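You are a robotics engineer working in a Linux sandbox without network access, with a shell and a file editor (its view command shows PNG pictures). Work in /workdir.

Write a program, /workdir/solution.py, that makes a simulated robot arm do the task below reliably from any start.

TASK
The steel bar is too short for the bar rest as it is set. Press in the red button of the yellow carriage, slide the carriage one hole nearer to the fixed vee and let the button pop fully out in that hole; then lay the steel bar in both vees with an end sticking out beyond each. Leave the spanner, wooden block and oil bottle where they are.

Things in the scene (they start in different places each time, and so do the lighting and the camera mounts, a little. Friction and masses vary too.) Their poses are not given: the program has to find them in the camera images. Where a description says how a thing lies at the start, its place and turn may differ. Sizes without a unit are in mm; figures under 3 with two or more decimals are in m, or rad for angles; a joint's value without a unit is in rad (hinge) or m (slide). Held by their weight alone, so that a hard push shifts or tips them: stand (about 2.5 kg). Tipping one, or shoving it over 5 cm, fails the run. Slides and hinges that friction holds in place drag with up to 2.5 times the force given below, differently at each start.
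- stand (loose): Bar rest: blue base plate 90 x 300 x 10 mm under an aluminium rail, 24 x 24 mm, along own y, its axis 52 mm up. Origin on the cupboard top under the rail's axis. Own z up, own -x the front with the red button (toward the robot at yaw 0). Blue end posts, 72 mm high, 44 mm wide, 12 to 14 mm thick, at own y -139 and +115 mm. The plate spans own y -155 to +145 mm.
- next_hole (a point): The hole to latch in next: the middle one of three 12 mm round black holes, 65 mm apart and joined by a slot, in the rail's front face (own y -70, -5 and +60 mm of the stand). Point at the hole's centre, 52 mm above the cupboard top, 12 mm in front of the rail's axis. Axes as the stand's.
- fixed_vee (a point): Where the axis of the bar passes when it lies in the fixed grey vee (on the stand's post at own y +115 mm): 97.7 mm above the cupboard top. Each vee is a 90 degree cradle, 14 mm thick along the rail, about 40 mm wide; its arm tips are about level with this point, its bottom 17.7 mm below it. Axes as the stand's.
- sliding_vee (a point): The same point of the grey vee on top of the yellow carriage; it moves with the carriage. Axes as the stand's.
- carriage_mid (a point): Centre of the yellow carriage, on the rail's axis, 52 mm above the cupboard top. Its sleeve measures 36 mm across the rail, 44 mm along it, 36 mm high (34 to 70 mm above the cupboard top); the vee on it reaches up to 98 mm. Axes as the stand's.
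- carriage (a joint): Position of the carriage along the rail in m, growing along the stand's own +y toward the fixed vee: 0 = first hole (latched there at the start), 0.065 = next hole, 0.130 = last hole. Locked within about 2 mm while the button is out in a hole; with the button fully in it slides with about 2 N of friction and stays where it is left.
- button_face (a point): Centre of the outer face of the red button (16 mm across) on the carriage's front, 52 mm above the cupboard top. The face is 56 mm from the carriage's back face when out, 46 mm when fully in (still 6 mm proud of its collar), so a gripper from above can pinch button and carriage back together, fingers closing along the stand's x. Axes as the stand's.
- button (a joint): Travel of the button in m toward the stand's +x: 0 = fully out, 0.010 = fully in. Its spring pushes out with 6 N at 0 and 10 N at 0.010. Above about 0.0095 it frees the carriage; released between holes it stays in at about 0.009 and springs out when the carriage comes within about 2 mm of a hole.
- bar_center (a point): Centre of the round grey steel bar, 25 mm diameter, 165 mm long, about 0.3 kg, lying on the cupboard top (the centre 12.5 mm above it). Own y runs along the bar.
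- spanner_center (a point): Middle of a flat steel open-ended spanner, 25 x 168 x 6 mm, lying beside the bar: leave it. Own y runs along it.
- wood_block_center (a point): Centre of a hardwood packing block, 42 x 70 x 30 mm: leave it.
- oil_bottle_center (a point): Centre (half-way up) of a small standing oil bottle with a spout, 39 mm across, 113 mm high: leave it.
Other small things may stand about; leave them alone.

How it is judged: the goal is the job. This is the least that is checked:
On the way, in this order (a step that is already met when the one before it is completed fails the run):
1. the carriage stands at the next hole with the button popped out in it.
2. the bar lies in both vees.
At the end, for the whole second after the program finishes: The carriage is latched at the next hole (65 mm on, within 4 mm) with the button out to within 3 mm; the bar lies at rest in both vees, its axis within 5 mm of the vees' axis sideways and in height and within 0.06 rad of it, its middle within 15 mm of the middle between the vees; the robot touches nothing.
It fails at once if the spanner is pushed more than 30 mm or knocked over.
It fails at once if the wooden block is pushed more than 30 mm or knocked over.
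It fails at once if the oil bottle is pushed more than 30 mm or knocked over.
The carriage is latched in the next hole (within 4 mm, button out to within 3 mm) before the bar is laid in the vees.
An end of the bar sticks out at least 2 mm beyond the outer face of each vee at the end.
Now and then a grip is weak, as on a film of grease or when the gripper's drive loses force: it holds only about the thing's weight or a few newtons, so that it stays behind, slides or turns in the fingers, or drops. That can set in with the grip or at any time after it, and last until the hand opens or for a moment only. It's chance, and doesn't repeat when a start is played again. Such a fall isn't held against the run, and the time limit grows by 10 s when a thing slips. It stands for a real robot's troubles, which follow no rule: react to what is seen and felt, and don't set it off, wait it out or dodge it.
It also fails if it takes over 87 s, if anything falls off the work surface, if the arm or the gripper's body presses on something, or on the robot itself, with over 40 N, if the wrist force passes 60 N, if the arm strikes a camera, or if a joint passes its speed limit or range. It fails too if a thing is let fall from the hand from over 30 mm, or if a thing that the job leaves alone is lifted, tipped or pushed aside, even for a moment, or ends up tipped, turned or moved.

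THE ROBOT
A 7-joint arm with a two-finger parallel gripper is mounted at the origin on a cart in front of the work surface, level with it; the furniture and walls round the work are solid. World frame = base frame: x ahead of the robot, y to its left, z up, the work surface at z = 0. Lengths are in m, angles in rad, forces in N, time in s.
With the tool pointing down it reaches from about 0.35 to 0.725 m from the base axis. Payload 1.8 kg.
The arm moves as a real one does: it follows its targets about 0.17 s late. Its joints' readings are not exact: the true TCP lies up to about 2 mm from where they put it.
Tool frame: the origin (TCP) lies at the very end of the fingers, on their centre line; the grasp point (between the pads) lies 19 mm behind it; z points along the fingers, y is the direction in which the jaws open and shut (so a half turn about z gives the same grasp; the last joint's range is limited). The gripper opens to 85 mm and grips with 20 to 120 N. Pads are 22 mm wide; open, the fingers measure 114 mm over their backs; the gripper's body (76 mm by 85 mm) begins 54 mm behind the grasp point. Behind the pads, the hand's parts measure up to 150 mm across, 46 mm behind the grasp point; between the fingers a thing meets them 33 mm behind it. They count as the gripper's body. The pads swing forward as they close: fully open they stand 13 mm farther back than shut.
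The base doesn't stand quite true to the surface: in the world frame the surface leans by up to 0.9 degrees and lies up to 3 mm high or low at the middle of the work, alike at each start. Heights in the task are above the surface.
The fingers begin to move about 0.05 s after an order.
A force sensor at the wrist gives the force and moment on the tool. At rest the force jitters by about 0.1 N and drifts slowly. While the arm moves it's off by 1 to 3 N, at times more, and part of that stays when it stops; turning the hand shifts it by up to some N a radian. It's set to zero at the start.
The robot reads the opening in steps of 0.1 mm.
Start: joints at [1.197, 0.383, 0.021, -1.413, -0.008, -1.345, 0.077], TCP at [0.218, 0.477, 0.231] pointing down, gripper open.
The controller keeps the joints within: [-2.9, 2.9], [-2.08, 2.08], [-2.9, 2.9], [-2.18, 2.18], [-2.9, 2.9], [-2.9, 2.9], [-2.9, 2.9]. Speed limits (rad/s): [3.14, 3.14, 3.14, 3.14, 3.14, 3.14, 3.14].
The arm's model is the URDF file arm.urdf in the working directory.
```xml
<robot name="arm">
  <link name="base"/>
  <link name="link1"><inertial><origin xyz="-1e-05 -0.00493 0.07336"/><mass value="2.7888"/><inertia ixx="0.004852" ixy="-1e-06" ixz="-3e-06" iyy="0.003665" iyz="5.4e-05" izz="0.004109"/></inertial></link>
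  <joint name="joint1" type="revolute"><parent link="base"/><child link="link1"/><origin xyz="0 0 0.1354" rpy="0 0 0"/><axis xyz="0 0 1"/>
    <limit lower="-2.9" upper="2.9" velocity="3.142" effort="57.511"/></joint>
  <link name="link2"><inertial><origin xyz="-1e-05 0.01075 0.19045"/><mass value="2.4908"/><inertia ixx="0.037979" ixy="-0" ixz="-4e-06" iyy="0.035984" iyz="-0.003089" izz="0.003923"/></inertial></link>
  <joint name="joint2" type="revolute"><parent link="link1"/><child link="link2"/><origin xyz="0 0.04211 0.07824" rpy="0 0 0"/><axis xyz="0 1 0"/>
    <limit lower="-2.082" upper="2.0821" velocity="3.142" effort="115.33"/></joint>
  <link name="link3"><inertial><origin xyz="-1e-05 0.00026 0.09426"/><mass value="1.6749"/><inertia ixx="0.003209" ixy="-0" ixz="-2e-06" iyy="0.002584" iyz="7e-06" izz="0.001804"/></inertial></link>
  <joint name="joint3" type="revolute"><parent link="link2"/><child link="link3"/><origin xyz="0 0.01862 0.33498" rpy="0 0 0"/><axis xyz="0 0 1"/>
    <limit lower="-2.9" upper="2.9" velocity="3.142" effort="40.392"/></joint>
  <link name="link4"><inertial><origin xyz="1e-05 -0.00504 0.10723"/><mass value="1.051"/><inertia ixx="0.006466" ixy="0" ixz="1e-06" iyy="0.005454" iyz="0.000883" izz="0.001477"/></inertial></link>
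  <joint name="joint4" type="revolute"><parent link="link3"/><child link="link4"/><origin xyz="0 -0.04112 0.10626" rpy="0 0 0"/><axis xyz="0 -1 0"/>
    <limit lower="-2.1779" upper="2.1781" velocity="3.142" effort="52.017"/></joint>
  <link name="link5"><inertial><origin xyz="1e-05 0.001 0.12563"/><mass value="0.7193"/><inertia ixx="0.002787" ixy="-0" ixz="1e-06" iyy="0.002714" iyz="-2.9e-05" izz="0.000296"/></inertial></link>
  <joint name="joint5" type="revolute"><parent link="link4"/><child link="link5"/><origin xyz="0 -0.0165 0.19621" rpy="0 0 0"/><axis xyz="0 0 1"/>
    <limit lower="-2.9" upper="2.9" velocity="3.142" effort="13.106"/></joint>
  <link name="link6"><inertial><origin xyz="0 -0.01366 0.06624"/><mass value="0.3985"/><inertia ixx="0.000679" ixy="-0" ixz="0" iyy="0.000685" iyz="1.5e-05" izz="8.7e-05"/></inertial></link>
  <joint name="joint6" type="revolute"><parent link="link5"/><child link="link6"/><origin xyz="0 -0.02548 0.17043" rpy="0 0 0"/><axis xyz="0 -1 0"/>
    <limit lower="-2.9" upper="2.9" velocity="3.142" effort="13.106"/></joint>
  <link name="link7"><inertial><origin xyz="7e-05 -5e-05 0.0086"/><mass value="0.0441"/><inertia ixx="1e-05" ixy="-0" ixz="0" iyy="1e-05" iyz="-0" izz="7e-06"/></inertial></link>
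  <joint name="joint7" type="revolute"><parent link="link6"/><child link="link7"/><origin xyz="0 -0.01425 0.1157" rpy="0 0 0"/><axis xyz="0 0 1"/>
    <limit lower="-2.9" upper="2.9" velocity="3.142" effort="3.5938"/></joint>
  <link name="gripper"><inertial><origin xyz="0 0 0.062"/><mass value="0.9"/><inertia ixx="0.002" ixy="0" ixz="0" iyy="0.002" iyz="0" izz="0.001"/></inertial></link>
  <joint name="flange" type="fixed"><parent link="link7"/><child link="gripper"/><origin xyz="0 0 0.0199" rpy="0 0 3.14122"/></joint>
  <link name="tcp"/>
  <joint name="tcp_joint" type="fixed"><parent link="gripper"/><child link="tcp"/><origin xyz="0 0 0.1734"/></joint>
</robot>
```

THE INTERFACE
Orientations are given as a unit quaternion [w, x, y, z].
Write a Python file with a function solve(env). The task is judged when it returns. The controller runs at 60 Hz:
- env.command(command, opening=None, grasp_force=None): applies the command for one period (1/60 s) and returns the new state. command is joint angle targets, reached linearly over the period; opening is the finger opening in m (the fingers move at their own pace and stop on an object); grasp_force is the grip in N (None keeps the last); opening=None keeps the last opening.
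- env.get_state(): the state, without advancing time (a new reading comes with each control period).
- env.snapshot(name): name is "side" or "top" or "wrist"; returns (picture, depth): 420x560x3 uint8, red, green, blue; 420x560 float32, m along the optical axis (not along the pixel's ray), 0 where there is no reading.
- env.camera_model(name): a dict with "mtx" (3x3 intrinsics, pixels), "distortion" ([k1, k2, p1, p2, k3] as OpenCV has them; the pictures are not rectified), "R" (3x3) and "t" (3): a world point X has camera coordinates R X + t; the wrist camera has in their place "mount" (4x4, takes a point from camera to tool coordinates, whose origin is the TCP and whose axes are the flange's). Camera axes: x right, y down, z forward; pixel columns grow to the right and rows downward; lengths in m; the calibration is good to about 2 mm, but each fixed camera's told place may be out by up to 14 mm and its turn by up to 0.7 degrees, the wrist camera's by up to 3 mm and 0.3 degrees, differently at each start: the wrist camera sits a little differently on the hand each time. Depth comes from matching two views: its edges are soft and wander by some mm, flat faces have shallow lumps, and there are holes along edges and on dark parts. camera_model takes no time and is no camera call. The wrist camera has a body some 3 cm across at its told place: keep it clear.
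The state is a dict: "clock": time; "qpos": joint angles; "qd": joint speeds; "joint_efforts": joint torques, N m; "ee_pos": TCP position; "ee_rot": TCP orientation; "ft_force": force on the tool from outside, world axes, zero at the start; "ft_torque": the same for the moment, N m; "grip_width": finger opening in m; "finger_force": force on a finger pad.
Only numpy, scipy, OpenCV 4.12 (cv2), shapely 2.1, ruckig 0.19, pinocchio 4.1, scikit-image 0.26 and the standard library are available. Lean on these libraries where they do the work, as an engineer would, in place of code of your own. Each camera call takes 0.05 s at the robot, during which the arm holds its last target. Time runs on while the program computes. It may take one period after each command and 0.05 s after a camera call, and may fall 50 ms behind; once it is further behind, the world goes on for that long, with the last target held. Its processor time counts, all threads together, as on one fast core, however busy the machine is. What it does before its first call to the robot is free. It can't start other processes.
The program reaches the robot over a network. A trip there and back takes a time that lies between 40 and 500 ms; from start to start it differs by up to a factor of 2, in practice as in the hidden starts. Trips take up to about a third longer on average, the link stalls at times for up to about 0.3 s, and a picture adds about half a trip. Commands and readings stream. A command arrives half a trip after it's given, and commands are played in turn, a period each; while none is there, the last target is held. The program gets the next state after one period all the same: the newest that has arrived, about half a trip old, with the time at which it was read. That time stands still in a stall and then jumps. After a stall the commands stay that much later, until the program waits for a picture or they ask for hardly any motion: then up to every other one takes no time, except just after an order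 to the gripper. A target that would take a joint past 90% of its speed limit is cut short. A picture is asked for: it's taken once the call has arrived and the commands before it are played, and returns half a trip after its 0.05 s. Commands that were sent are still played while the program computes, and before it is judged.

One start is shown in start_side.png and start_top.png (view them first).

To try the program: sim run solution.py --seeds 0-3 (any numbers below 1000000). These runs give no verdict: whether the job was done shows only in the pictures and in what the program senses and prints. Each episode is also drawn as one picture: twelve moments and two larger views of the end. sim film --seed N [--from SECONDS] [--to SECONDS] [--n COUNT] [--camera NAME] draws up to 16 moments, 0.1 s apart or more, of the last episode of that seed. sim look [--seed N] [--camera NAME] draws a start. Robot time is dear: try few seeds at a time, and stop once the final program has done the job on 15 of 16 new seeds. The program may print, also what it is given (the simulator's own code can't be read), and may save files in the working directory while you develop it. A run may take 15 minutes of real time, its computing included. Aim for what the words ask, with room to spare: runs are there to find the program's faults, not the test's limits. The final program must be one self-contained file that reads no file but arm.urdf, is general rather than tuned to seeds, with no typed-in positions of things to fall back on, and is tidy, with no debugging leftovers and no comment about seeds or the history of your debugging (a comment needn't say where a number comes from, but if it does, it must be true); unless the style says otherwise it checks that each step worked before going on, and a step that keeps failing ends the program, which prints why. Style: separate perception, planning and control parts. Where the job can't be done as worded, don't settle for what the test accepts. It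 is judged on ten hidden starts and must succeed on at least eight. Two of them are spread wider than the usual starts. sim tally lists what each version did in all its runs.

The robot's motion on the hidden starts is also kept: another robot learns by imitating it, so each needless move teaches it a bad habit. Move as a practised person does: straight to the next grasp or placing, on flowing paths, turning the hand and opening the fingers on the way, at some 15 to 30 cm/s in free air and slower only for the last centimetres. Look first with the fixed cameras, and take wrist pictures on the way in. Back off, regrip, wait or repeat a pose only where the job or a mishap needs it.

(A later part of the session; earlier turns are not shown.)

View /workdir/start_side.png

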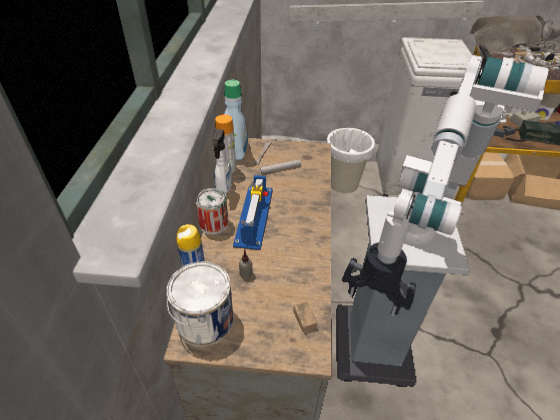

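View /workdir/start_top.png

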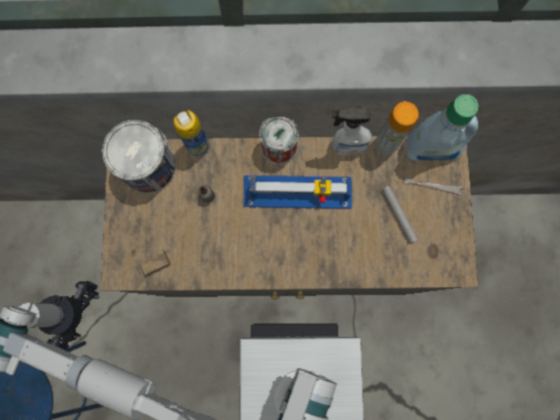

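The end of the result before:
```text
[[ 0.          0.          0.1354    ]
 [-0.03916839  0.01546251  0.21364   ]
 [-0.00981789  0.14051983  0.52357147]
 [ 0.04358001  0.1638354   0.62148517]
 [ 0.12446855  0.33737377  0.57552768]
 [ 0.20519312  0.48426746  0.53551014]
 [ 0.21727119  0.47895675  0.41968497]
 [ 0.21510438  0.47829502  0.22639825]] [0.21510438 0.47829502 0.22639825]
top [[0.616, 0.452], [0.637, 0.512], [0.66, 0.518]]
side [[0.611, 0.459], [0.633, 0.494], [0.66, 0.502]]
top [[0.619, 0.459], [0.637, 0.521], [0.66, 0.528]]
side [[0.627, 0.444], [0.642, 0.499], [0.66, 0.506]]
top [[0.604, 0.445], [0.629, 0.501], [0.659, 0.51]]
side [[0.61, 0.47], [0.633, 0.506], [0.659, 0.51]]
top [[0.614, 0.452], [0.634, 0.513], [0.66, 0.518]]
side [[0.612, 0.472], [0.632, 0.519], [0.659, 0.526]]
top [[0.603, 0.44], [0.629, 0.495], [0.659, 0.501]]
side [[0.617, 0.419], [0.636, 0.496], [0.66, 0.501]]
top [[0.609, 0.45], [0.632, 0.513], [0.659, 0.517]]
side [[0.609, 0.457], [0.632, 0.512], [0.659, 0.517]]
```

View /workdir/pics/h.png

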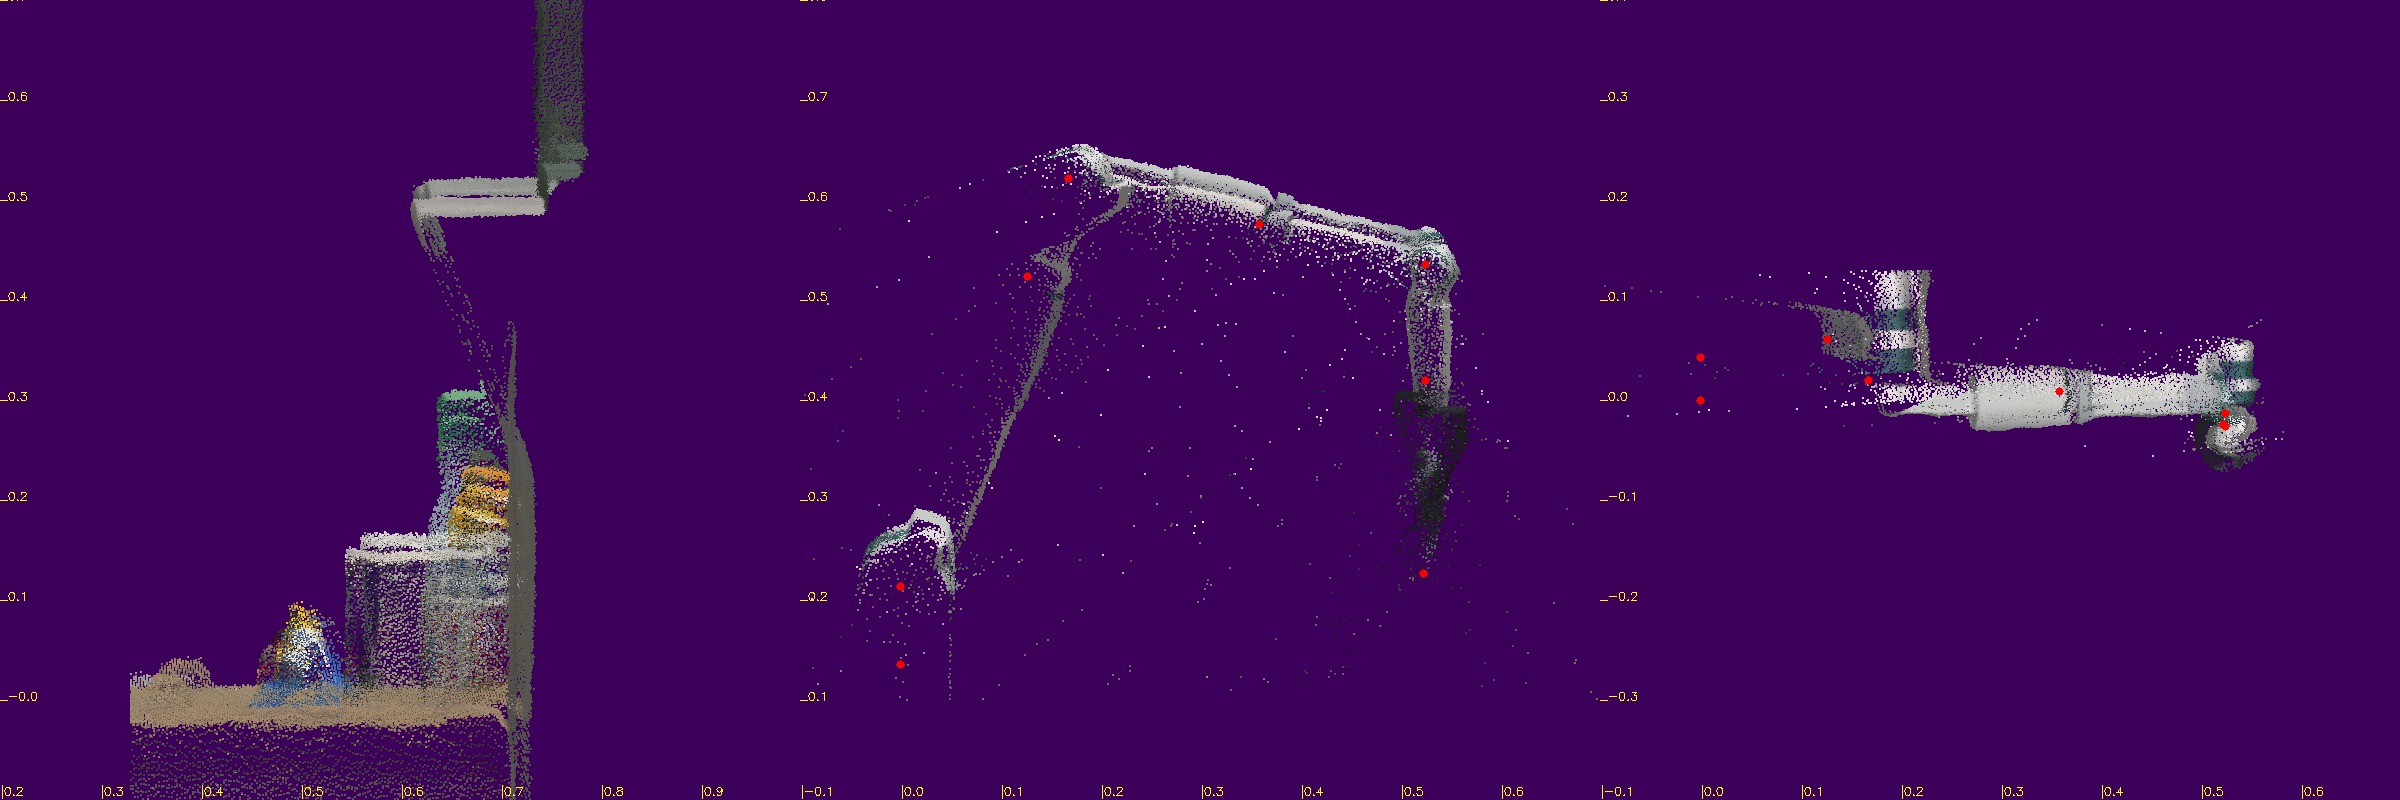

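```bash
cd /workdir; cat > dev/exp1.py <<'E'
import numpy as np, pickle, time, cv2, pinocchio as pin
from scipy.spatial.transform import Rotation as Rot
M=pin.buildModelFromUrdf('arm.urdf');D=M.createData();F=M.getFrameId('tcp')
def down(yaw): 
    c,s=np.cos(yaw),np.sin(yaw); return np.array([[c,s,0],[s,-c,0],[0,0,-1.]])
def ik(p,R,q):
    q=q.copy()
    for _ in range(8):
        J=pin.computeFrameJacobian(M,D,q,F,pin.LOCAL_WORLD_ALIGNED); T=pin.updateFramePlacement(M,D,F)
        pin.framesForwardKinematics(M,D,q);T=D.oMf[F]
        e=np.r_[p-T.translation,pin.log3(R@T.rotation.T)]
        if abs(e).max()<1e-6:break
        i=[0,1,3,4,5,6];q[i]+=np.linalg.solve(J[:,i],e)
    return q
def cloud(dep,m):
    v,u=np.mgrid[:420,:560]
    p=cv2.undistortPoints(np.c_[u.ravel(),v.ravel()].astype(float)[:,None],m['mtx'],m['distortion'])[:,0]
    P=np.c_[p,np.ones(len(p))]*dep.reshape(-1,1)
    return ((P-m['t'])@m['R']).reshape(420,560,3)
def solve(env):
    out={'log':[],'pics':[]}
    im,dep=env.snapshot('top');m=env.camera_model('top');P=cloud(dep,m);out['top']=(im,dep,m)
    H,S,V=cv2.cvtColor(im,cv2.COLOR_RGB2HSV).transpose(2,0,1)
    blue=(H>98)&(H<122)&(S>120)&(dep>0)&(P[...,2]<.09)&(P[...,2]>-.03)
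    n,l,st,_=cv2.connectedComponentsWithStats(cv2.morphologyEx(blue.astype('u1'),cv2.MORPH_CLOSE,np.ones((5,5))))
    k=1+st[1:,4].argmax(); Q=P[(l==k)&blue]
    c,(a,b),ang=cv2.minAreaRect(Q[:,:2].astype('f4'));ang=np.radians(ang if a>b else ang+90)%np.pi
    ey=np.array([np.cos(ang),np.sin(ang),0]);ex=np.array([ey[1],-ey[0],0]);o=np.r_[c,0]+.005*ey
    s=env.get_state();q=s['qpos'].copy();R=Rot.from_quat(s['ee_rot'],scalar_first=True).as_matrix()
    cur=np.r_[s['ee_pos'],np.arctan2(R[1,0],R[0,0])]
    def go(p,yaw,T,w,hold=30):
        nonlocal q,cur
        g=np.r_[p,yaw];n=int(T*60)
        for i in range(1,n+1+hold):
            u=min(i/n,1);x=cur+(g-cur)*u**3*(10-15*u+6*u*u);q=ik(x[:3],down(x[3]),q)
            out['log'].append((x,q,env.command(q,w)))
        cur=g
        s0=env.get_state();im,dep=env.snapshot('wrist');s=env.get_state();out['pics'].append((im,dep,s,env.camera_model('wrist')));print(s0['clock'],s['clock'],s['ee_pos']-p,s['grip_width'],s['ft_force'])
    z=np.array([0,0,1.])
    go(o-.07*ey-.008*ex+.16*z,ang,2.4,.066)
    go(o-.07*ey-.008*ex+.12*z,ang,.7,.066)
    go(o-.005*ey-.008*ex+.12*z,ang,.7,.085)
    go(o-.005*ey-.07*ex+.12*z,ang,.7,.03)
    go(o-.07*ey-.008*ex+.13*z,ang-np.pi,2.2,.066)
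    out['o']=o;out['ang']=ang
    pickle.dump(out,open('data/exp1_%d.pkl'%time.time_ns(),'wb'))
E
sim run dev/exp1.py --seeds 0; cat > dev/v1.py <<'E'
import pickle,glob,cv2,numpy as np
d=pickle.load(open(sorted(glob.glob('data/exp1_*'))[-1],'rb'))
ims=[p[0][...,::-1] for p in d['pics']]
dep=d['pics'][1][1];h=cv2.applyColorMap(np.clip((dep-.08)/.25*255,0,255).astype('u1'),cv2.COLORMAP_TURBO);h[dep==0]=0;ims.append(h)
cv2.imwrite('pics/m.png',np.vstack([np.hstack(ims[:3]),np.hstack(ims[3:])]))
for i,(x,q,s) in enumerate(d['log'][:260]):
    if i%5==0:print(i,s['clock'],x.round(4),((s['ee_pos']-x[:3])*1e3).round(1),s['ft_force'].round(1),s['grip_width'])
E
python3 dev/v1.py
```

View /workdir/pics/m.png

```text
seed 0: ran (11.57 s, 0.08 s of it while the program computed)
  peaks (forces smoothed over 0.04 s; joint_speed as a share of its limit): {'wrist_N': 1.64, 'joint_speed': 0.82}
  printed:
    3.1083 3.2833 [ 2.13779474e-06  7.51968625e-04 -3.54459130e-05] 0.06596 [-0.93137341  0.26061132  0.28808091]
    4.4667 4.6417 [5.15752183e-05 1.29691917e-06 6.98866285e-05] 0.06596 [-0.97558849  0.2022135   0.25146253]
    5.8333 6.0083 [ 3.01297434e-05  1.87253451e-04 -4.78245215e-05] 0.085 [-1.07085642  0.40582277  0.41461698]
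    7.2083 7.3583 [ 8.97547130e-04 -1.85273791e-04 -9.01554805e-06] 0.030056 [-0.98608005  0.16142943  0.37617263]
    10.0667 10.2333 [-1.89984621e-04 -7.86861387e-05 -5.23878088e-05] 0.06596 [ 0.02777677 -6.06026416  0.69026233]
seed 0 drawn, picture: /workdir/pics/film_17_0.png
1 run
0 0.225 [0.2154 0.4782 0.2265 1.1435] [ 0.  0. -0.] [-0.1  0.1  0.1] 0.085408
5 0.2667 [0.2155 0.4779 0.2265 1.1438] [-0.2  0.4  0.1] [-0.1 -0.2  0.3] 0.085408
10 0.3917 [0.2165 0.4762 0.2262 1.145 ] [-0.8  2.3  0.1] [-0.5 -0.1  1.4] 0.078744
15 0.475 [0.2186 0.4724 0.2257 1.1478] [-2.9  5.8 -0.9] [ 0.  -0.3 -0.3] 0.067456
20 0.55 [0.2223 0.4658 0.2249 1.1527] [-6.6 12.2 -0.7] [-0.1  0.2 -0.3] 0.06596
25 0.6333 [0.2277 0.456  0.2236 1.16  ] [-11.8  20.9   0.9] [0.1 0.5 0.1] 0.06596
30 0.7167 [0.235  0.4428 0.2218 1.1698] [-19.   31.8   2.8] [-0.6  0.4  0.2] 0.06596
35 0.8083 [0.2443 0.4261 0.2196 1.1822] [-26.8  43.4   4.7] [-0.8  0.4  0.4] 0.06596
40 0.8833 [0.2555 0.4059 0.217  1.1972] [-34.6  56.4   6.6] [-1.8  0.2 -0.3] 0.06596
45 0.975 [0.2685 0.3826 0.2139 1.2145] [-37.4  66.    8.5] [-0.9  0.3  0.2] 0.06596
50 1.05 [0.283  0.3565 0.2104 1.2339] [-44.6  79.   10.2] [-0.1  0.9  0.6] 0.06596
55 1.1333 [0.2989 0.3279 0.2067 1.2551] [-50.6  89.8  11.8] [ 0.   1.6 -0. ] 0.06596
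60 1.2333 [0.3159 0.2974 0.2026 1.2778] [-51.9  94.2  12.7] [-0.2  1.2  0.2] 0.06596
65 1.3083 [0.3336 0.2655 0.1984 1.3014] [-57.2 104.1  14. ] [-2.8  1.4 -0.4] 0.06596
70 1.3917 [0.3517 0.2329 0.1941 1.3256] [-59.4 109.5  14.9] [-0.3  1.9 -0.1] 0.06596
75 1.475 [0.3699 0.2001 0.1898 1.3499] [-61.1 113.2  15.4] [-0.4  1.1  0.9] 0.06596
80 1.5583 [0.3878 0.1679 0.1855 1.3739] [-61.4 114.5  15.6] [-1.7  1.4  0.9] 0.06596
85 1.65 [0.4051 0.1368 0.1814 1.397 ] [-58.9 110.7  15.1] [-0.1  1.6  1.8] 0.06596
90 1.725 [0.4215 0.1073 0.1775 1.4188] [-58.9 111.   15.2] [ 0.3  1.6 -0.3] 0.06596
95 1.8083 [0.4366 0.0802 0.174  1.439 ] [-56.1 105.8  16. ] [-1.4  1.  -0.3] 0.06596
100 1.8917 [0.4502 0.0557 0.1707 1.4572] [-52.7  98.6  14.9] [1.5 0.7 0.9] 0.06596
105 1.9833 [0.4621 0.0342 0.1679 1.4731] [-48.9  85.5  11.9] [-1.2 -0.2  0.2] 0.06596
110 2.0583 [0.4722 0.0161 0.1655 1.4865] [-44.8  77.3  11.1] [ 0.2 -0.1  0.4] 0.06596
115 2.1417 [0.4803 0.0015 0.1636 1.4974] [-39.4  67.6   9.5] [-1.8  1.6  0.5] 0.06596
120 2.2167 [ 0.4865 -0.0097  0.1621  1.5057] [-34.3  57.4   8.3] [-2.1 -1.3  0.7] 0.06596
125 2.3083 [ 0.4908 -0.0175  0.1611  1.5115] [-26.9  43.6   6.4] [-0.9  1.   1.6] 0.06596
130 2.3917 [ 0.4936 -0.0224  0.1604  1.5151] [-20.3  31.9   4.9] [-1.3 -0.9 -0.3] 0.06596
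135 2.475 [ 0.4949 -0.0248  0.1601  1.5169] [-14.6  21.3   3.5] [-1.4  0.2  0.1] 0.06596
140 2.5583 [ 0.4953 -0.0255  0.16    1.5175] [-9.9 12.4  2.3] [-0.9 -0.1  0.7] 0.06596
145 2.6417 [ 0.4953 -0.0256  0.16    1.5175] [-5.9  6.1  1.5] [-0.7 -0.2  0.2] 0.06596
150 2.725 [ 0.4953 -0.0256  0.16    1.5175] [-3.2  2.7  0.9] [-0.8  0.4 -0.6] 0.06596
155 2.8083 [ 0.4953 -0.0256  0.16    1.5175] [-1.6  1.1  0.5] [-1.   0.1  0.2] 0.06596
160 2.8917 [ 0.4953 -0.0256  0.16    1.5175] [-0.8  0.7  0.2] [-1.1 -0.1  0.4] 0.06596
165 2.9833 [ 0.4953 -0.0256  0.16    1.5175] [-0.4  0.6  0.1] [-1.   0.3  0.4] 0.06596
170 3.0583 [ 0.4953 -0.0256  0.16    1.5175] [-0.2  0.7  0. ] [-0.8  0.4  0.3] 0.06596
175 3.3167 [ 0.4953 -0.0256  0.16    1.5175] [0.  0.7 0. ] [-0.8  0.1  0.2] 0.06596
180 3.4083 [ 0.4953 -0.0256  0.1586  1.5175] [0.  0.8 1.4] [-1.1  0.1  0.3] 0.06596
185 3.4833 [ 0.4953 -0.0256  0.1542  1.5175] [0.  0.9 5.8] [-1.1  0.4  0.4] 0.06596
190 3.5667 [ 0.4953 -0.0256  0.147   1.5175] [ 0.   1.  12.8] [-1.3  0.1  0.5] 0.06596
195 3.6583 [ 0.4953 -0.0256  0.1382  1.5175] [ 1.6  1.3 20.2] [-1.5  0.1  0.5] 0.06596
200 3.7333 [ 0.4953 -0.0256  0.1299  1.5175] [ 2.6  1.7 24.5] [-1.1  0.6  0.8] 0.06596
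205 3.8167 [ 0.4953 -0.0256  0.1237  1.5175] [ 1.8  1.  23.2] [-0.   0.1  0.5] 0.06596
210 3.9 [ 0.4953 -0.0256  0.1206  1.5175] [ 1.1  0.8 17.8] [-0.9 -0.1 -0.5] 0.06596
215 3.9917 [ 0.4953 -0.0256  0.12    1.5175] [ 0.5  0.6 10.1] [-1.4  1.   0.7] 0.06596
220 4.0667 [ 0.4953 -0.0256  0.12    1.5175] [0.2 0.5 5.2] [-1.2  0.2  0.8] 0.06596
225 4.15 [ 0.4953 -0.0256  0.12    1.5175] [0.1 0.2 2.2] [-1.   0.1  0.1] 0.06596
230 4.2417 [ 0.4953 -0.0256  0.12    1.5175] [0.1 0.  0.9] [-0.9  0.2  0.6] 0.06596
235 4.3083 [ 0.4953 -0.0256  0.12    1.5175] [0.1 0.  0.5] [-0.8  0.3 -0. ] 0.06596
240 4.4 [ 0.4953 -0.0256  0.12    1.5175] [ 0.1 -0.   0.3] [-1.2  0.3  0.2] 0.06596
245 4.4667 [ 0.4953 -0.0256  0.12    1.5175] [0.1 0.  0.2] [-1.1  0.4 -0.1] 0.06596
250 4.7083 [ 0.4954 -0.0247  0.12    1.5175] [-0. -1.  0.] [-1.1  0.2  0.3] 0.06596
255 4.8 [ 0.4957 -0.0196  0.12    1.5175] [-0.3 -5.9  0. ] [-1.2  0.3  0.1] 0.068408
```

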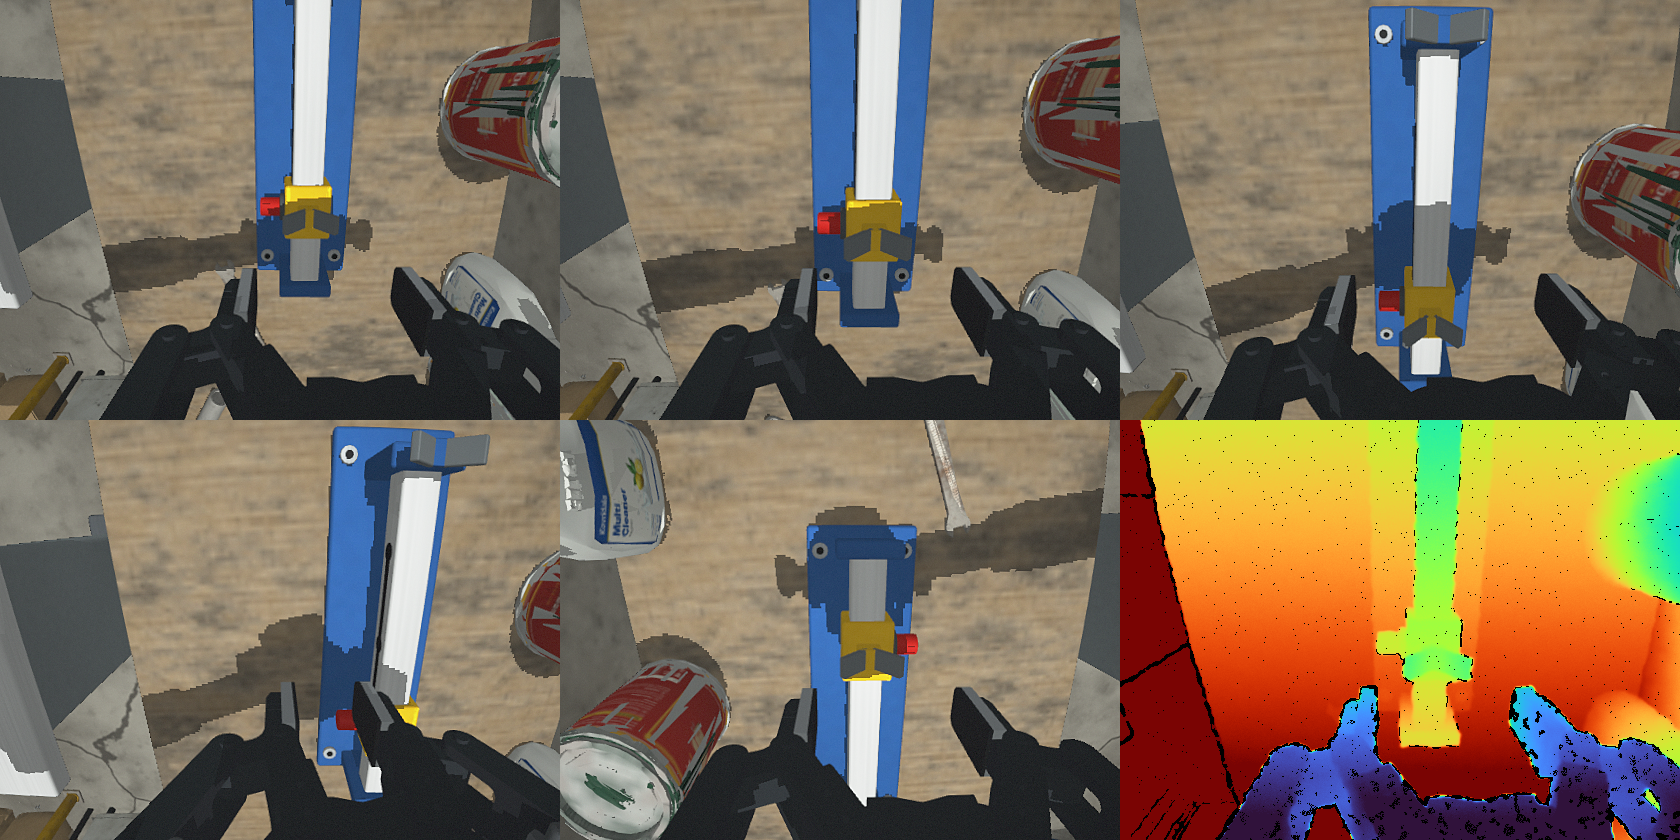

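```bash
cd /workdir; cat > dev/v2.py <<'E'
import pickle,glob,cv2,numpy as np
from scipy.spatial.transform import Rotation as Rot
d=pickle.load(open(sorted(glob.glob('data/exp1_*'))[-1],'rb'))
def cam(dep,m):
    v,u=np.mgrid[:420,:560]
    p=cv2.undistortPoints(np.c_[u.ravel(),v.ravel()].astype(float)[:,None],m['mtx'],m['distortion'])[:,0]
    return (np.c_[p,np.ones(len(p))]*dep.reshape(-1,1))
ang=d['ang'];ey=np.array([np.cos(ang),np.sin(ang),0]);ex=np.array([ey[1],-ey[0],0]);B=np.c_[ex,ey,[0,0,1]]
def plot(a,b,C,r,sc=4000):
    o=np.full((520,560,3),(90,0,60),'u1');u=((a-r[0])*sc).astype(int);v=((r[1]-b)*sc).astype(int);ok=(u>=0)&(u<559)&(v>=0)&(v<519)
    for i in(0,1):
        for j in(0,1):o[v[ok]+i,u[ok]+j]=C[ok]
    for k in range(14):
        cv2.putText(o,'|%.0f'%(1e3*r[0]+k*40/sc*1e3),(k*40,515),0,.35,(0,255,255));cv2.putText(o,'_%.0f'%(1e3*r[1]-k*40/sc*1e3),(0,k*40),0,.35,(0,255,255))
    return o
row=[];row2=[]
for i,(im,dep,s,m) in enumerate(d['pics']):
    R=Rot.from_quat(s['ee_rot'],scalar_first=True).as_matrix()
    Pt=cam(dep,m)@m['mount'][:3,:3].T+m['mount'][:3,3];P=Pt@R.T+s['ee_pos'];L=(P-d['o'])@B;C=im.reshape(-1,3)[:,::-1];ok=dep.ravel()>0
    H,S,V=cv2.cvtColor(im,cv2.COLOR_RGB2HSV).reshape(-1,3).T
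    t=ok&(abs(P[:,2])<.012)&(H<30)&(S>40)&(abs(L[:,0])<.12)&(abs(L[:,0])>.055)
    A=np.c_[L[t,:2],np.ones(t.sum())];c=np.linalg.lstsq(A,L[t,2])[0];print(i,c,(A@c-L[t,2]).std())
    for nm,k in dict(plate=(H>98)&(H<122)&(S>120)&(L[:,2]<.02),rail=(V>200)&(S<30)&(abs(L[:,0])<.03),red=((H<6)|(H>172))&(S>150)&(abs(L[:,0])<.06),yel=(H>17)&(H<35)&(S>170)&(abs(L[:,0])<.06)).items():
        k=k&ok
        if k.sum():print('  ',nm,(np.percentile(L[k],[1,50,99],axis=0).T*1e3).round(1).tolist())
    if i in(1,2,4):
        k=ok&(abs(L[:,1]+.07)<.03);row.append(plot(L[k,0],L[k,2],C[k],(-.07,.12)))
    if i==1:
        k=ok&(Pt[:,2]<.02);row2.append(plot(Pt[k,1],-Pt[k,2],C[k]+60,(-.07,.11)))
p=d['pics']
row2.append(cv2.resize(p[1][0][160:290,240:380,::-1],None,fx=4,fy=4,interpolation=cv2.INTER_CUBIC))
row2.append(cv2.resize(p[1][0][250:380,360:500,::-1],None,fx=4,fy=4,interpolation=cv2.INTER_CUBIC))
cv2.imwrite('pics/m.png',np.vstack([np.hstack(row),np.hstack(row2)]))
cv2.imwrite('pics/h.png',cv2.resize((255*(p[1][0][230:420,100:540,::-1]/255)**.5).astype('u1'),None,fx=4,fy=4,interpolation=cv2.INTER_CUBIC))
E
python3 dev/v2.py
```

View /workdir/pics/m.png

View /workdir/pics/h.png

```text
0 [ 0.00721974  0.01271404 -0.00245471] 0.0009605231180643514
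   plate [[-49.6, -22.7, 39.0], [-147.7, 7.7, 93.9], [2.6, 7.5, 17.3]]
   rail [[-16.9, -6.1, 5.9], [-45.9, 22.6, 79.1], [53.7, 61.8, 63.8]]
   red [[-44.5, -35.5, -28.0], [-82.1, -67.6, -62.8], [27.4, 54.4, 58.7]]
   yel [[-23.3, -6.2, 13.0], [-91.0, -59.8, -46.7], [43.9, 66.6, 80.4]]
1 [ 0.00734682  0.01213114 -0.00243899] 0.000963654413850809
   plate [[-49.4, -23.5, 38.9], [-148.5, 3.9, 82.0], [3.2, 7.5, 16.8]]
   rail [[-16.8, -5.9, 6.4], [-46.3, 16.5, 67.1], [54.5, 61.6, 63.5]]
   red [[-43.7, -35.8, -28.3], [-79.3, -66.8, -61.2], [42.3, 54.8, 57.4]]
   yel [[-23.7, -6.4, 12.2], [-91.6, -59.7, -47.2], [38.0, 66.7, 80.3]]
2 [ 0.00644424  0.01200106 -0.00274259] 0.0009287753781239502
   plate [[-49.8, -24.9, 38.5], [-142.2, 34.2, 142.9], [2.5, 7.5, 16.7]]
   rail [[-17.0, -6.2, 6.0], [-131.2, 55.2, 102.2], [54.4, 61.7, 63.8]]
   red [[-44.1, -35.8, -28.7], [-79.6, -66.6, -62.3], [22.3, 53.8, 57.4]]
   yel [[-23.6, -7.3, 12.6], [-85.4, -58.8, -47.1], [36.6, 66.5, 80.1]]
3 [ 0.00778403  0.01218487 -0.00295615] 0.0010111971277597096
   plate [[-49.9, -28.5, 38.5], [-144.5, 37.6, 143.3], [1.9, 7.2, 17.3]]
   rail [[-16.9, -6.3, 13.1], [-127.5, 45.2, 102.1], [44.5, 61.4, 63.7]]
   red [[-43.4, -38.7, -28.4], [-86.8, -66.2, -47.2], [25.6, 53.1, 73.5]]
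   yel [[-26.1, 4.6, 18.4], [-78.2, -50.1, -22.2], [43.7, 66.0, 126.7]]
4 [ 0.01612419  0.01655379 -0.00208037] 0.0010100107673858703
   plate [[-50.9, 10.8, 37.3], [-149.9, -60.5, 113.8], [1.3, 7.1, 16.9]]
   rail [[-20.3, -7.6, 3.7], [-41.3, 6.3, 66.2], [51.8, 61.8, 71.7]]
   red [[-51.2, -37.8, -29.9], [-73.6, -68.4, -51.9], [30.9, 54.5, 57.5]]
   yel [[-25.4, -7.3, 10.0], [-88.1, -75.6, -43.8], [41.3, 66.5, 80.1]]
```

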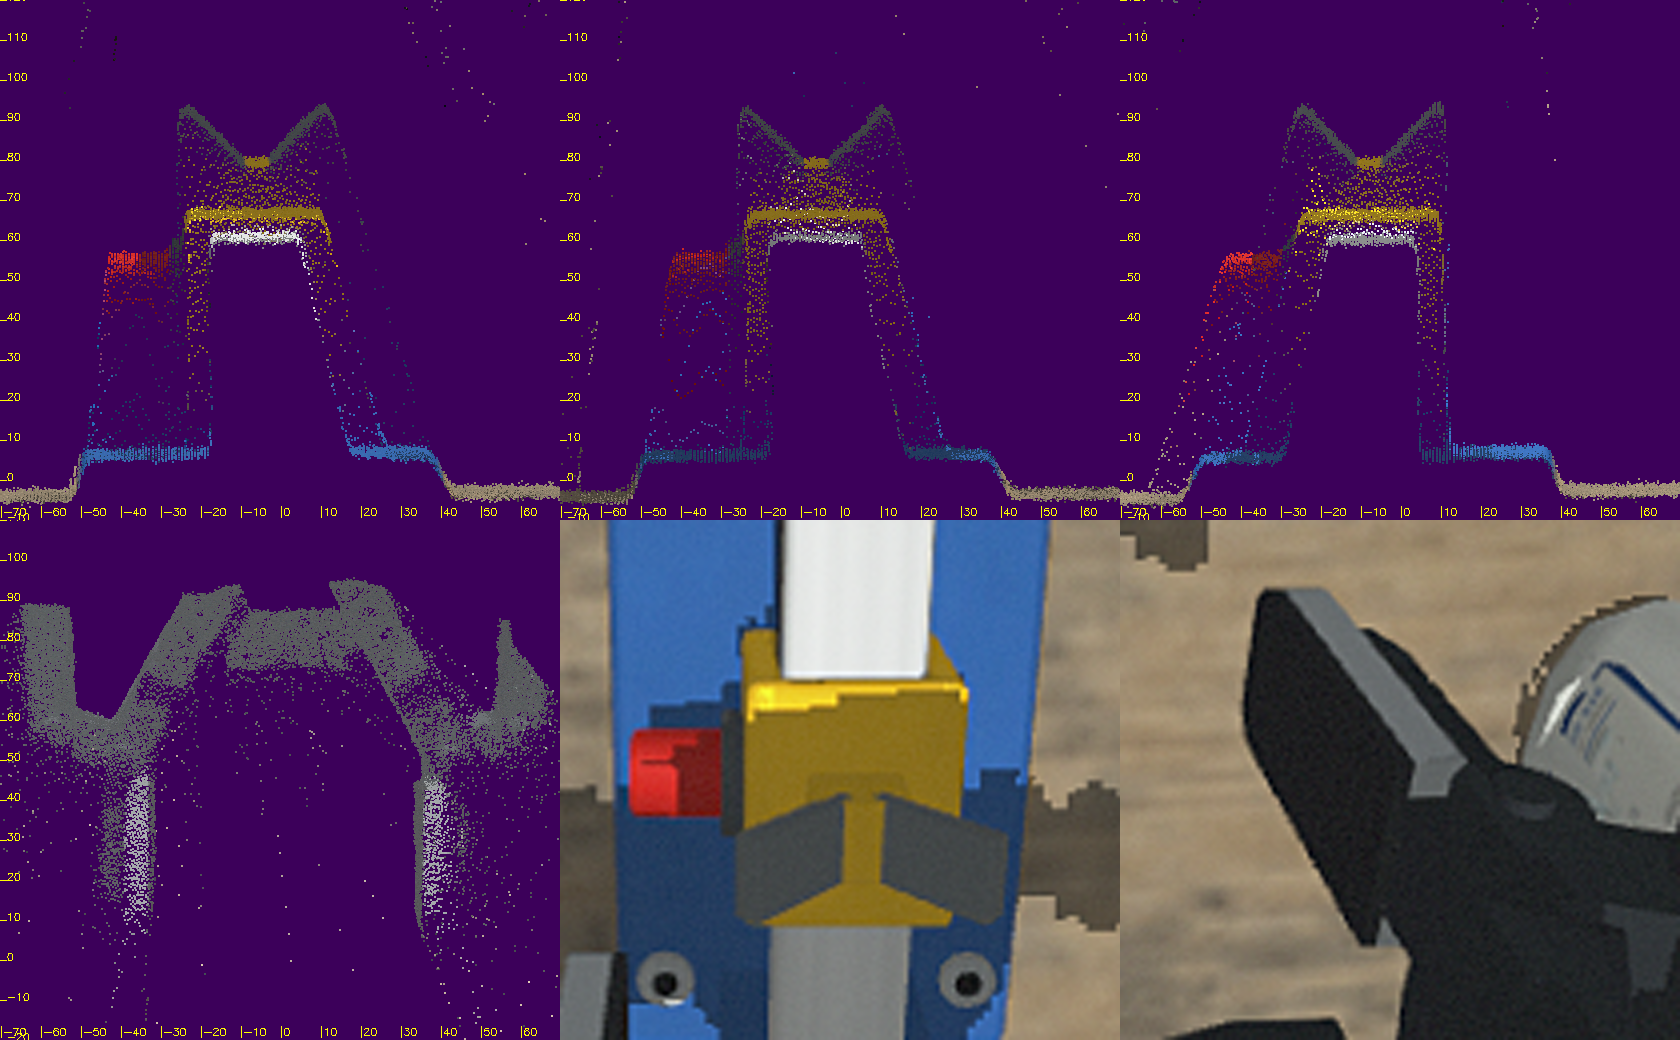

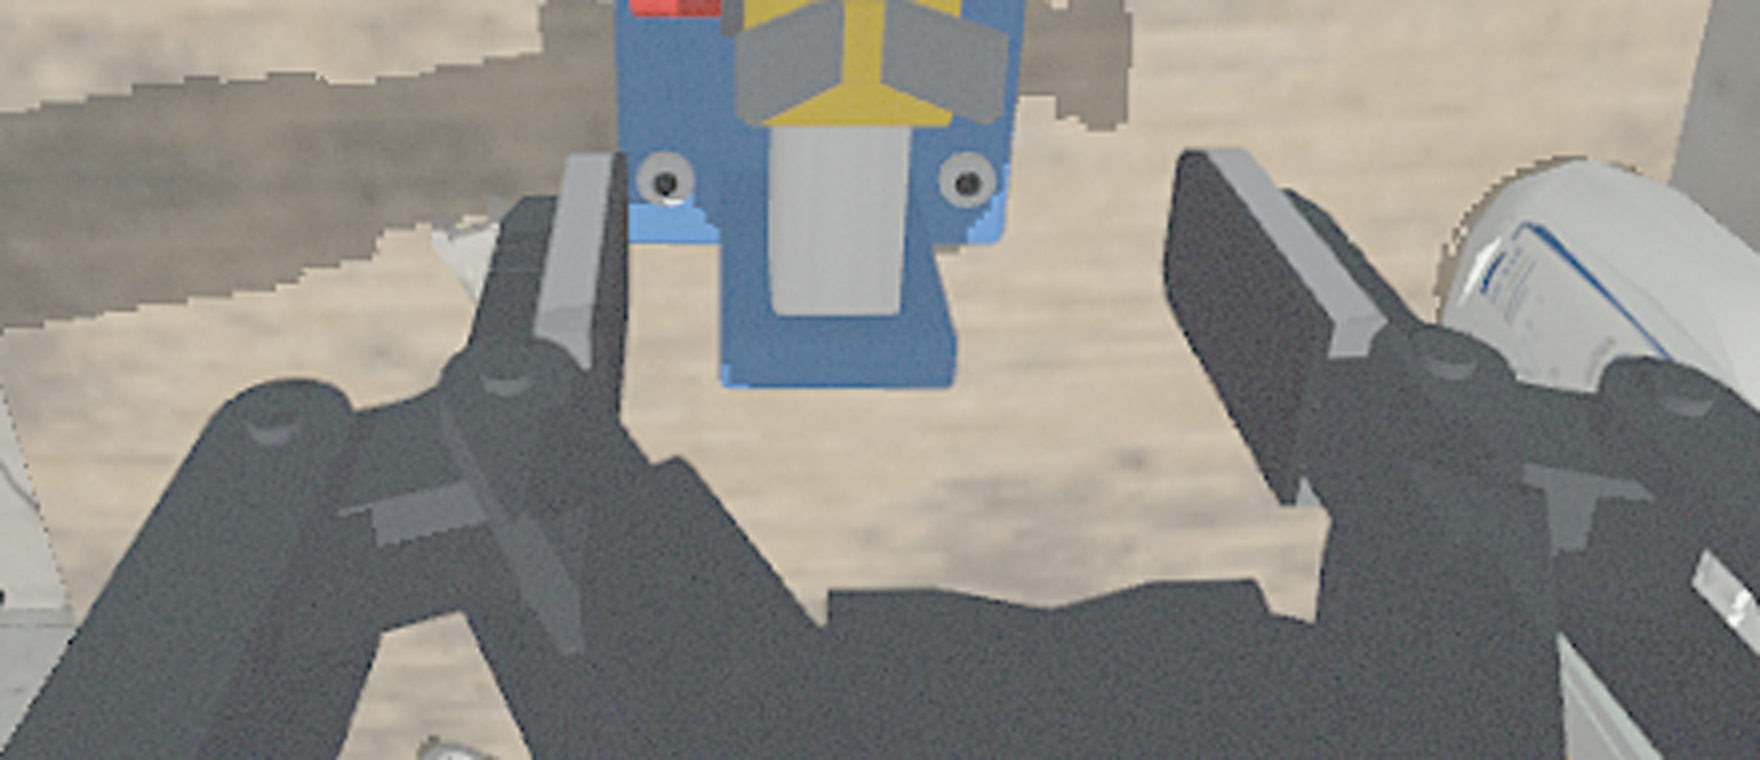

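```bash
cd /workdir; cat > dev/v3.py <<'E'
import pickle,glob,cv2,numpy as np
from scipy.spatial.transform import Rotation as Rot
from scipy.optimize import least_squares
d=pickle.load(open(sorted(glob.glob('data/exp1_*'))[-1],'rb'))
def rays(m):
    v,u=np.mgrid[:420,:560]
    p=cv2.undistortPoints(np.c_[u.ravel(),v.ravel()].astype(float)[:,None],m['mtx'],m['distortion'])[:,0]
    return np.c_[p,np.ones(len(p))].reshape(420,560,3)
# servo
L=d['log'][:174];q=np.array([l[1] for l in L]);qs=np.array([l[2]['qpos'] for l in L]);t=np.arange(len(L))/60
ck=np.array([l[2]['clock'] for l in L]);ck-=ck[-1]-t[-1]
for j in (0,1,3,6):
    def f(p):
        x=q[0,j];o=[]
        for k in range(len(q)): x+=(q[k,j]-x)*(1-np.exp(-1/60/p[0]));o.append(x)
        return np.interp(ck-p[1],t,o)-qs[:,j]
    r=least_squares(f,[.1,.1]);print(j,r.x,r.fun.std())
im,dep,s,m=d['pics'][2];P=(rays(m)*dep[...,None])@m['mount'][:3,:3].T+m['mount'][:3,3];P=P@Rot.from_quat(s['ee_rot'],scalar_first=True).as_matrix().T+s['ee_pos']
for i in(0,2,4):
    im,dep,s,m=d['pics'][i];P=(rays(m)*dep[...,None])@m['mount'][:3,:3].T+m['mount'][:3,3];P=P@Rot.from_quat(s['ee_rot'],scalar_first=True).as_matrix().T+s['ee_pos']
    k=(dep>0)&(P[...,0]>.59)&(P[...,0]<.69)&(P[...,2]>.02)&(P[...,1]>0);print('can',np.percentile(P[k],[.5,50,99.5],axis=0).round(3).tolist())
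def fing(im,dep,m,w):
    Rm,tm=m['mount'][:3,:3],m['mount'][:3,3];ry=rays(m)@Rm.T
    P=ry*dep[...,None]+tm;x,y,z=P.transpose(2,0,1);V=im.max(2)
    back=.0572-np.sqrt(.0575**2-(w/2-.0057)**2)
    zz=(dep>0)&(z<-back-.008)&(z>-back-.030)
    k=zz&(abs(y-w/2)<.007)&(abs(x)<.006);dy=np.median(y[k])-w/2
    k2=zz&(abs(abs(y-dy)-w/2-.0045)<.0015)&(abs(x-.011)<.007);dx=np.median(x[k2])-.011
    dl=np.median(x[k2&(y<0)])-.011;dr=np.median(x[k2&(y>0)])-.011
    # points on the pad plane
    s_=(w/2+dy-tm[1])/ry[...,1];Q=ry*s_[...,None]+tm
    dark=np.median(V[k]);
    band=(s_>0)&(abs(Q[...,0]-dx)<.006)&(abs(Q[...,2]+back)<.012)
    zq=Q[...,2][band];isd=V[band]<dark+25
    o=np.argsort(zq);c=np.cumsum(np.where(isd[o],1,-1));dz=zq[o][c.argmax()]+back
    return np.round(np.array([dx,dy,dz,dl,dr])*1e3,1),k.sum(),k2.sum(),dark
for im,dep,s,m in d['pics']: print(fing(im,dep,m,s['grip_width']))
A=[]
for f in sorted(glob.glob('data/start_*')):
    e=pickle.load(open(f,'rb'));r=fing(*e['wrist'],e['wrist_m'],e['s']['grip_width']);A.append(r[0])
    m=e['top_m'];im,dep=e['top'];P=(rays(m)*dep[...,None]-m['t'])@m['R'];k=(dep>0)&(P[...,0]>.59)&(P[...,0]<.69)&(P[...,2]>.08)&(P[...,2]<.16)&(abs(P[...,1]-.07)<.07)
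    print(r,np.percentile(P[k],[1,50,90],axis=0).round(3).tolist())
print(np.mean(A,0),np.std(A,0))
E
python3 dev/v3.py
```

```text
0 [0.06754437 0.23456412] 0.001875560576198863
1 [0.09130274 0.2220275 ] 0.0030038876472698404
3 [0.0990484  0.20833336] 0.0037554007906412507
6 [0.09523031 0.20101865] 0.001949766396013797
can [[0.626, 0.003, 0.021], [0.635, 0.05, 0.09], [0.667, 0.096, 0.118]]
can [[0.626, 0.008, 0.021], [0.633, 0.059, 0.072], [0.674, 0.098, 0.116]]
can [[0.623, 0.001, 0.021], [0.652, 0.027, 0.109], [0.689, 0.091, 0.121]]
(array([-1.8,  1.5, -0.1, -1.7, -1.8]), np.int64(436), np.int64(345), np.float64(31.0))
(array([-1.7,  1.4, -0.3, -1.9, -1.6]), np.int64(495), np.int64(363), np.float64(31.0))
(array([-1.9,  1.4, -0.1, -2. , -1.8]), np.int64(685), np.int64(409), np.float64(30.0))
(array([-1.6,  1.6,  0.5, -1.7, -1.6]), np.int64(247), np.int64(338), np.float64(32.0))
(array([-1.7,  1.5, -0. , -1.8, -1.7]), np.int64(489), np.int64(342), np.float64(33.0))
(array([-1.9,  1.5, -0.2, -2. , -1.7]), np.int64(599), np.int64(401), np.float64(31.0)) [[0.634, 0.003, 0.082], [0.662, 0.05, 0.118], [0.684, 0.083, 0.123]]
(array([-2.4,  0.8,  0.4, -2.5, -2.3]), np.int64(634), np.int64(385), np.float64(29.0)) [[0.632, 0.006, 0.082], [0.663, 0.053, 0.128], [0.685, 0.085, 0.133]]
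(array([-1.4, -1.6,  0.1, -1.5, -1.2]), np.int64(703), np.int64(384), np.float64(51.0)) [[0.621, 0.021, 0.083], [0.658, 0.066, 0.107], [0.683, 0.1, 0.112]]
(array([ 0. ,  0.3, -1.1, -0.1,  0.1]), np.int64(600), np.int64(350), np.float64(34.0)) [[0.631, 0.002, 0.081], [0.658, 0.042, 0.12], [0.683, 0.073, 0.124]]
(array([0.2, 0.7, 3.4, 0. , 0.5]), np.int64(704), np.int64(379), np.float64(41.0)) [[0.614, 0.009, 0.081], [0.655, 0.053, 0.102], [0.683, 0.085, 0.107]]
(array([-0.3,  1.4, -1.7, -0.4, -0.2]), np.int64(614), np.int64(408), np.float64(27.0)) [[0.628, 0.003, 0.082], [0.658, 0.047, 0.118], [0.683, 0.08, 0.123]]
(array([1.7, 1.3, 2.2, 1.7, 1.6]), np.int64(609), np.int64(405), np.float64(28.0)) [[0.626, 0.002, 0.082], [0.66, 0.048, 0.105], [0.684, 0.082, 0.11]]
(array([ 0.3, -0.9, -1.1,  0.1,  0.6]), np.int64(671), np.int64(350), np.float64(26.0)) [[0.632, 0.009, 0.082], [0.661, 0.053, 0.116], [0.684, 0.088, 0.12]]
(array([-1.2, -0.5, -0.2, -1.1, -1.3]), np.int64(561), np.int64(407), np.float64(27.0)) [[0.629, 0.003, 0.082], [0.659, 0.042, 0.119], [0.684, 0.077, 0.124]]
(array([-0.2,  1.7, -0.4, -0.3, -0.1]), np.int64(757), np.int64(405), np.float64(45.0)) [[0.643, 0.01, 0.082], [0.665, 0.052, 0.116], [0.685, 0.084, 0.121]]
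(array([-2.5,  1. ,  0.5, -2.5, -2.6]), np.int64(658), np.int64(413), np.float64(29.0)) [[0.609, 0.004, 0.082], [0.65, 0.051, 0.115], [0.682, 0.082, 0.12]]
(array([-2.3, -1.1,  2.8, -2.2, -2.3]), np.int64(653), np.int64(421), np.float64(30.0)) [[0.627, 0.01, 0.082], [0.661, 0.057, 0.113], [0.684, 0.088, 0.117]]
(array([ 0.5,  0.5, -0.7,  0.5,  0.5]), np.int64(605), np.int64(400), np.float64(30.0)) [[0.627, 0.01, 0.083], [0.66, 0.055, 0.114], [0.684, 0.087, 0.119]]
(array([-0.2,  1.8, -1.3, -0.3, -0.2]), np.int64(728), np.int64(388), np.float64(43.0)) [[0.639, 0.012, 0.082], [0.663, 0.057, 0.125], [0.685, 0.09, 0.131]]
(array([-1.5,  1.1, -0.1, -1.6, -1.4]), np.int64(731), np.int64(363), np.float64(51.0)) [[0.621, 0.021, 0.082], [0.657, 0.066, 0.117], [0.683, 0.099, 0.121]]
(array([ 0.2, -2.2, -0.9,  0.2,  0.3]), np.int64(704), np.int64(403), np.float64(46.0)) [[0.623, 0.013, 0.083], [0.657, 0.055, 0.117], [0.683, 0.089, 0.121]]
[-0.6875   0.3625   0.10625 -0.75    -0.60625] [1.18526105 1.20616904 1.43677971 1.1699359  1.20024412]
```

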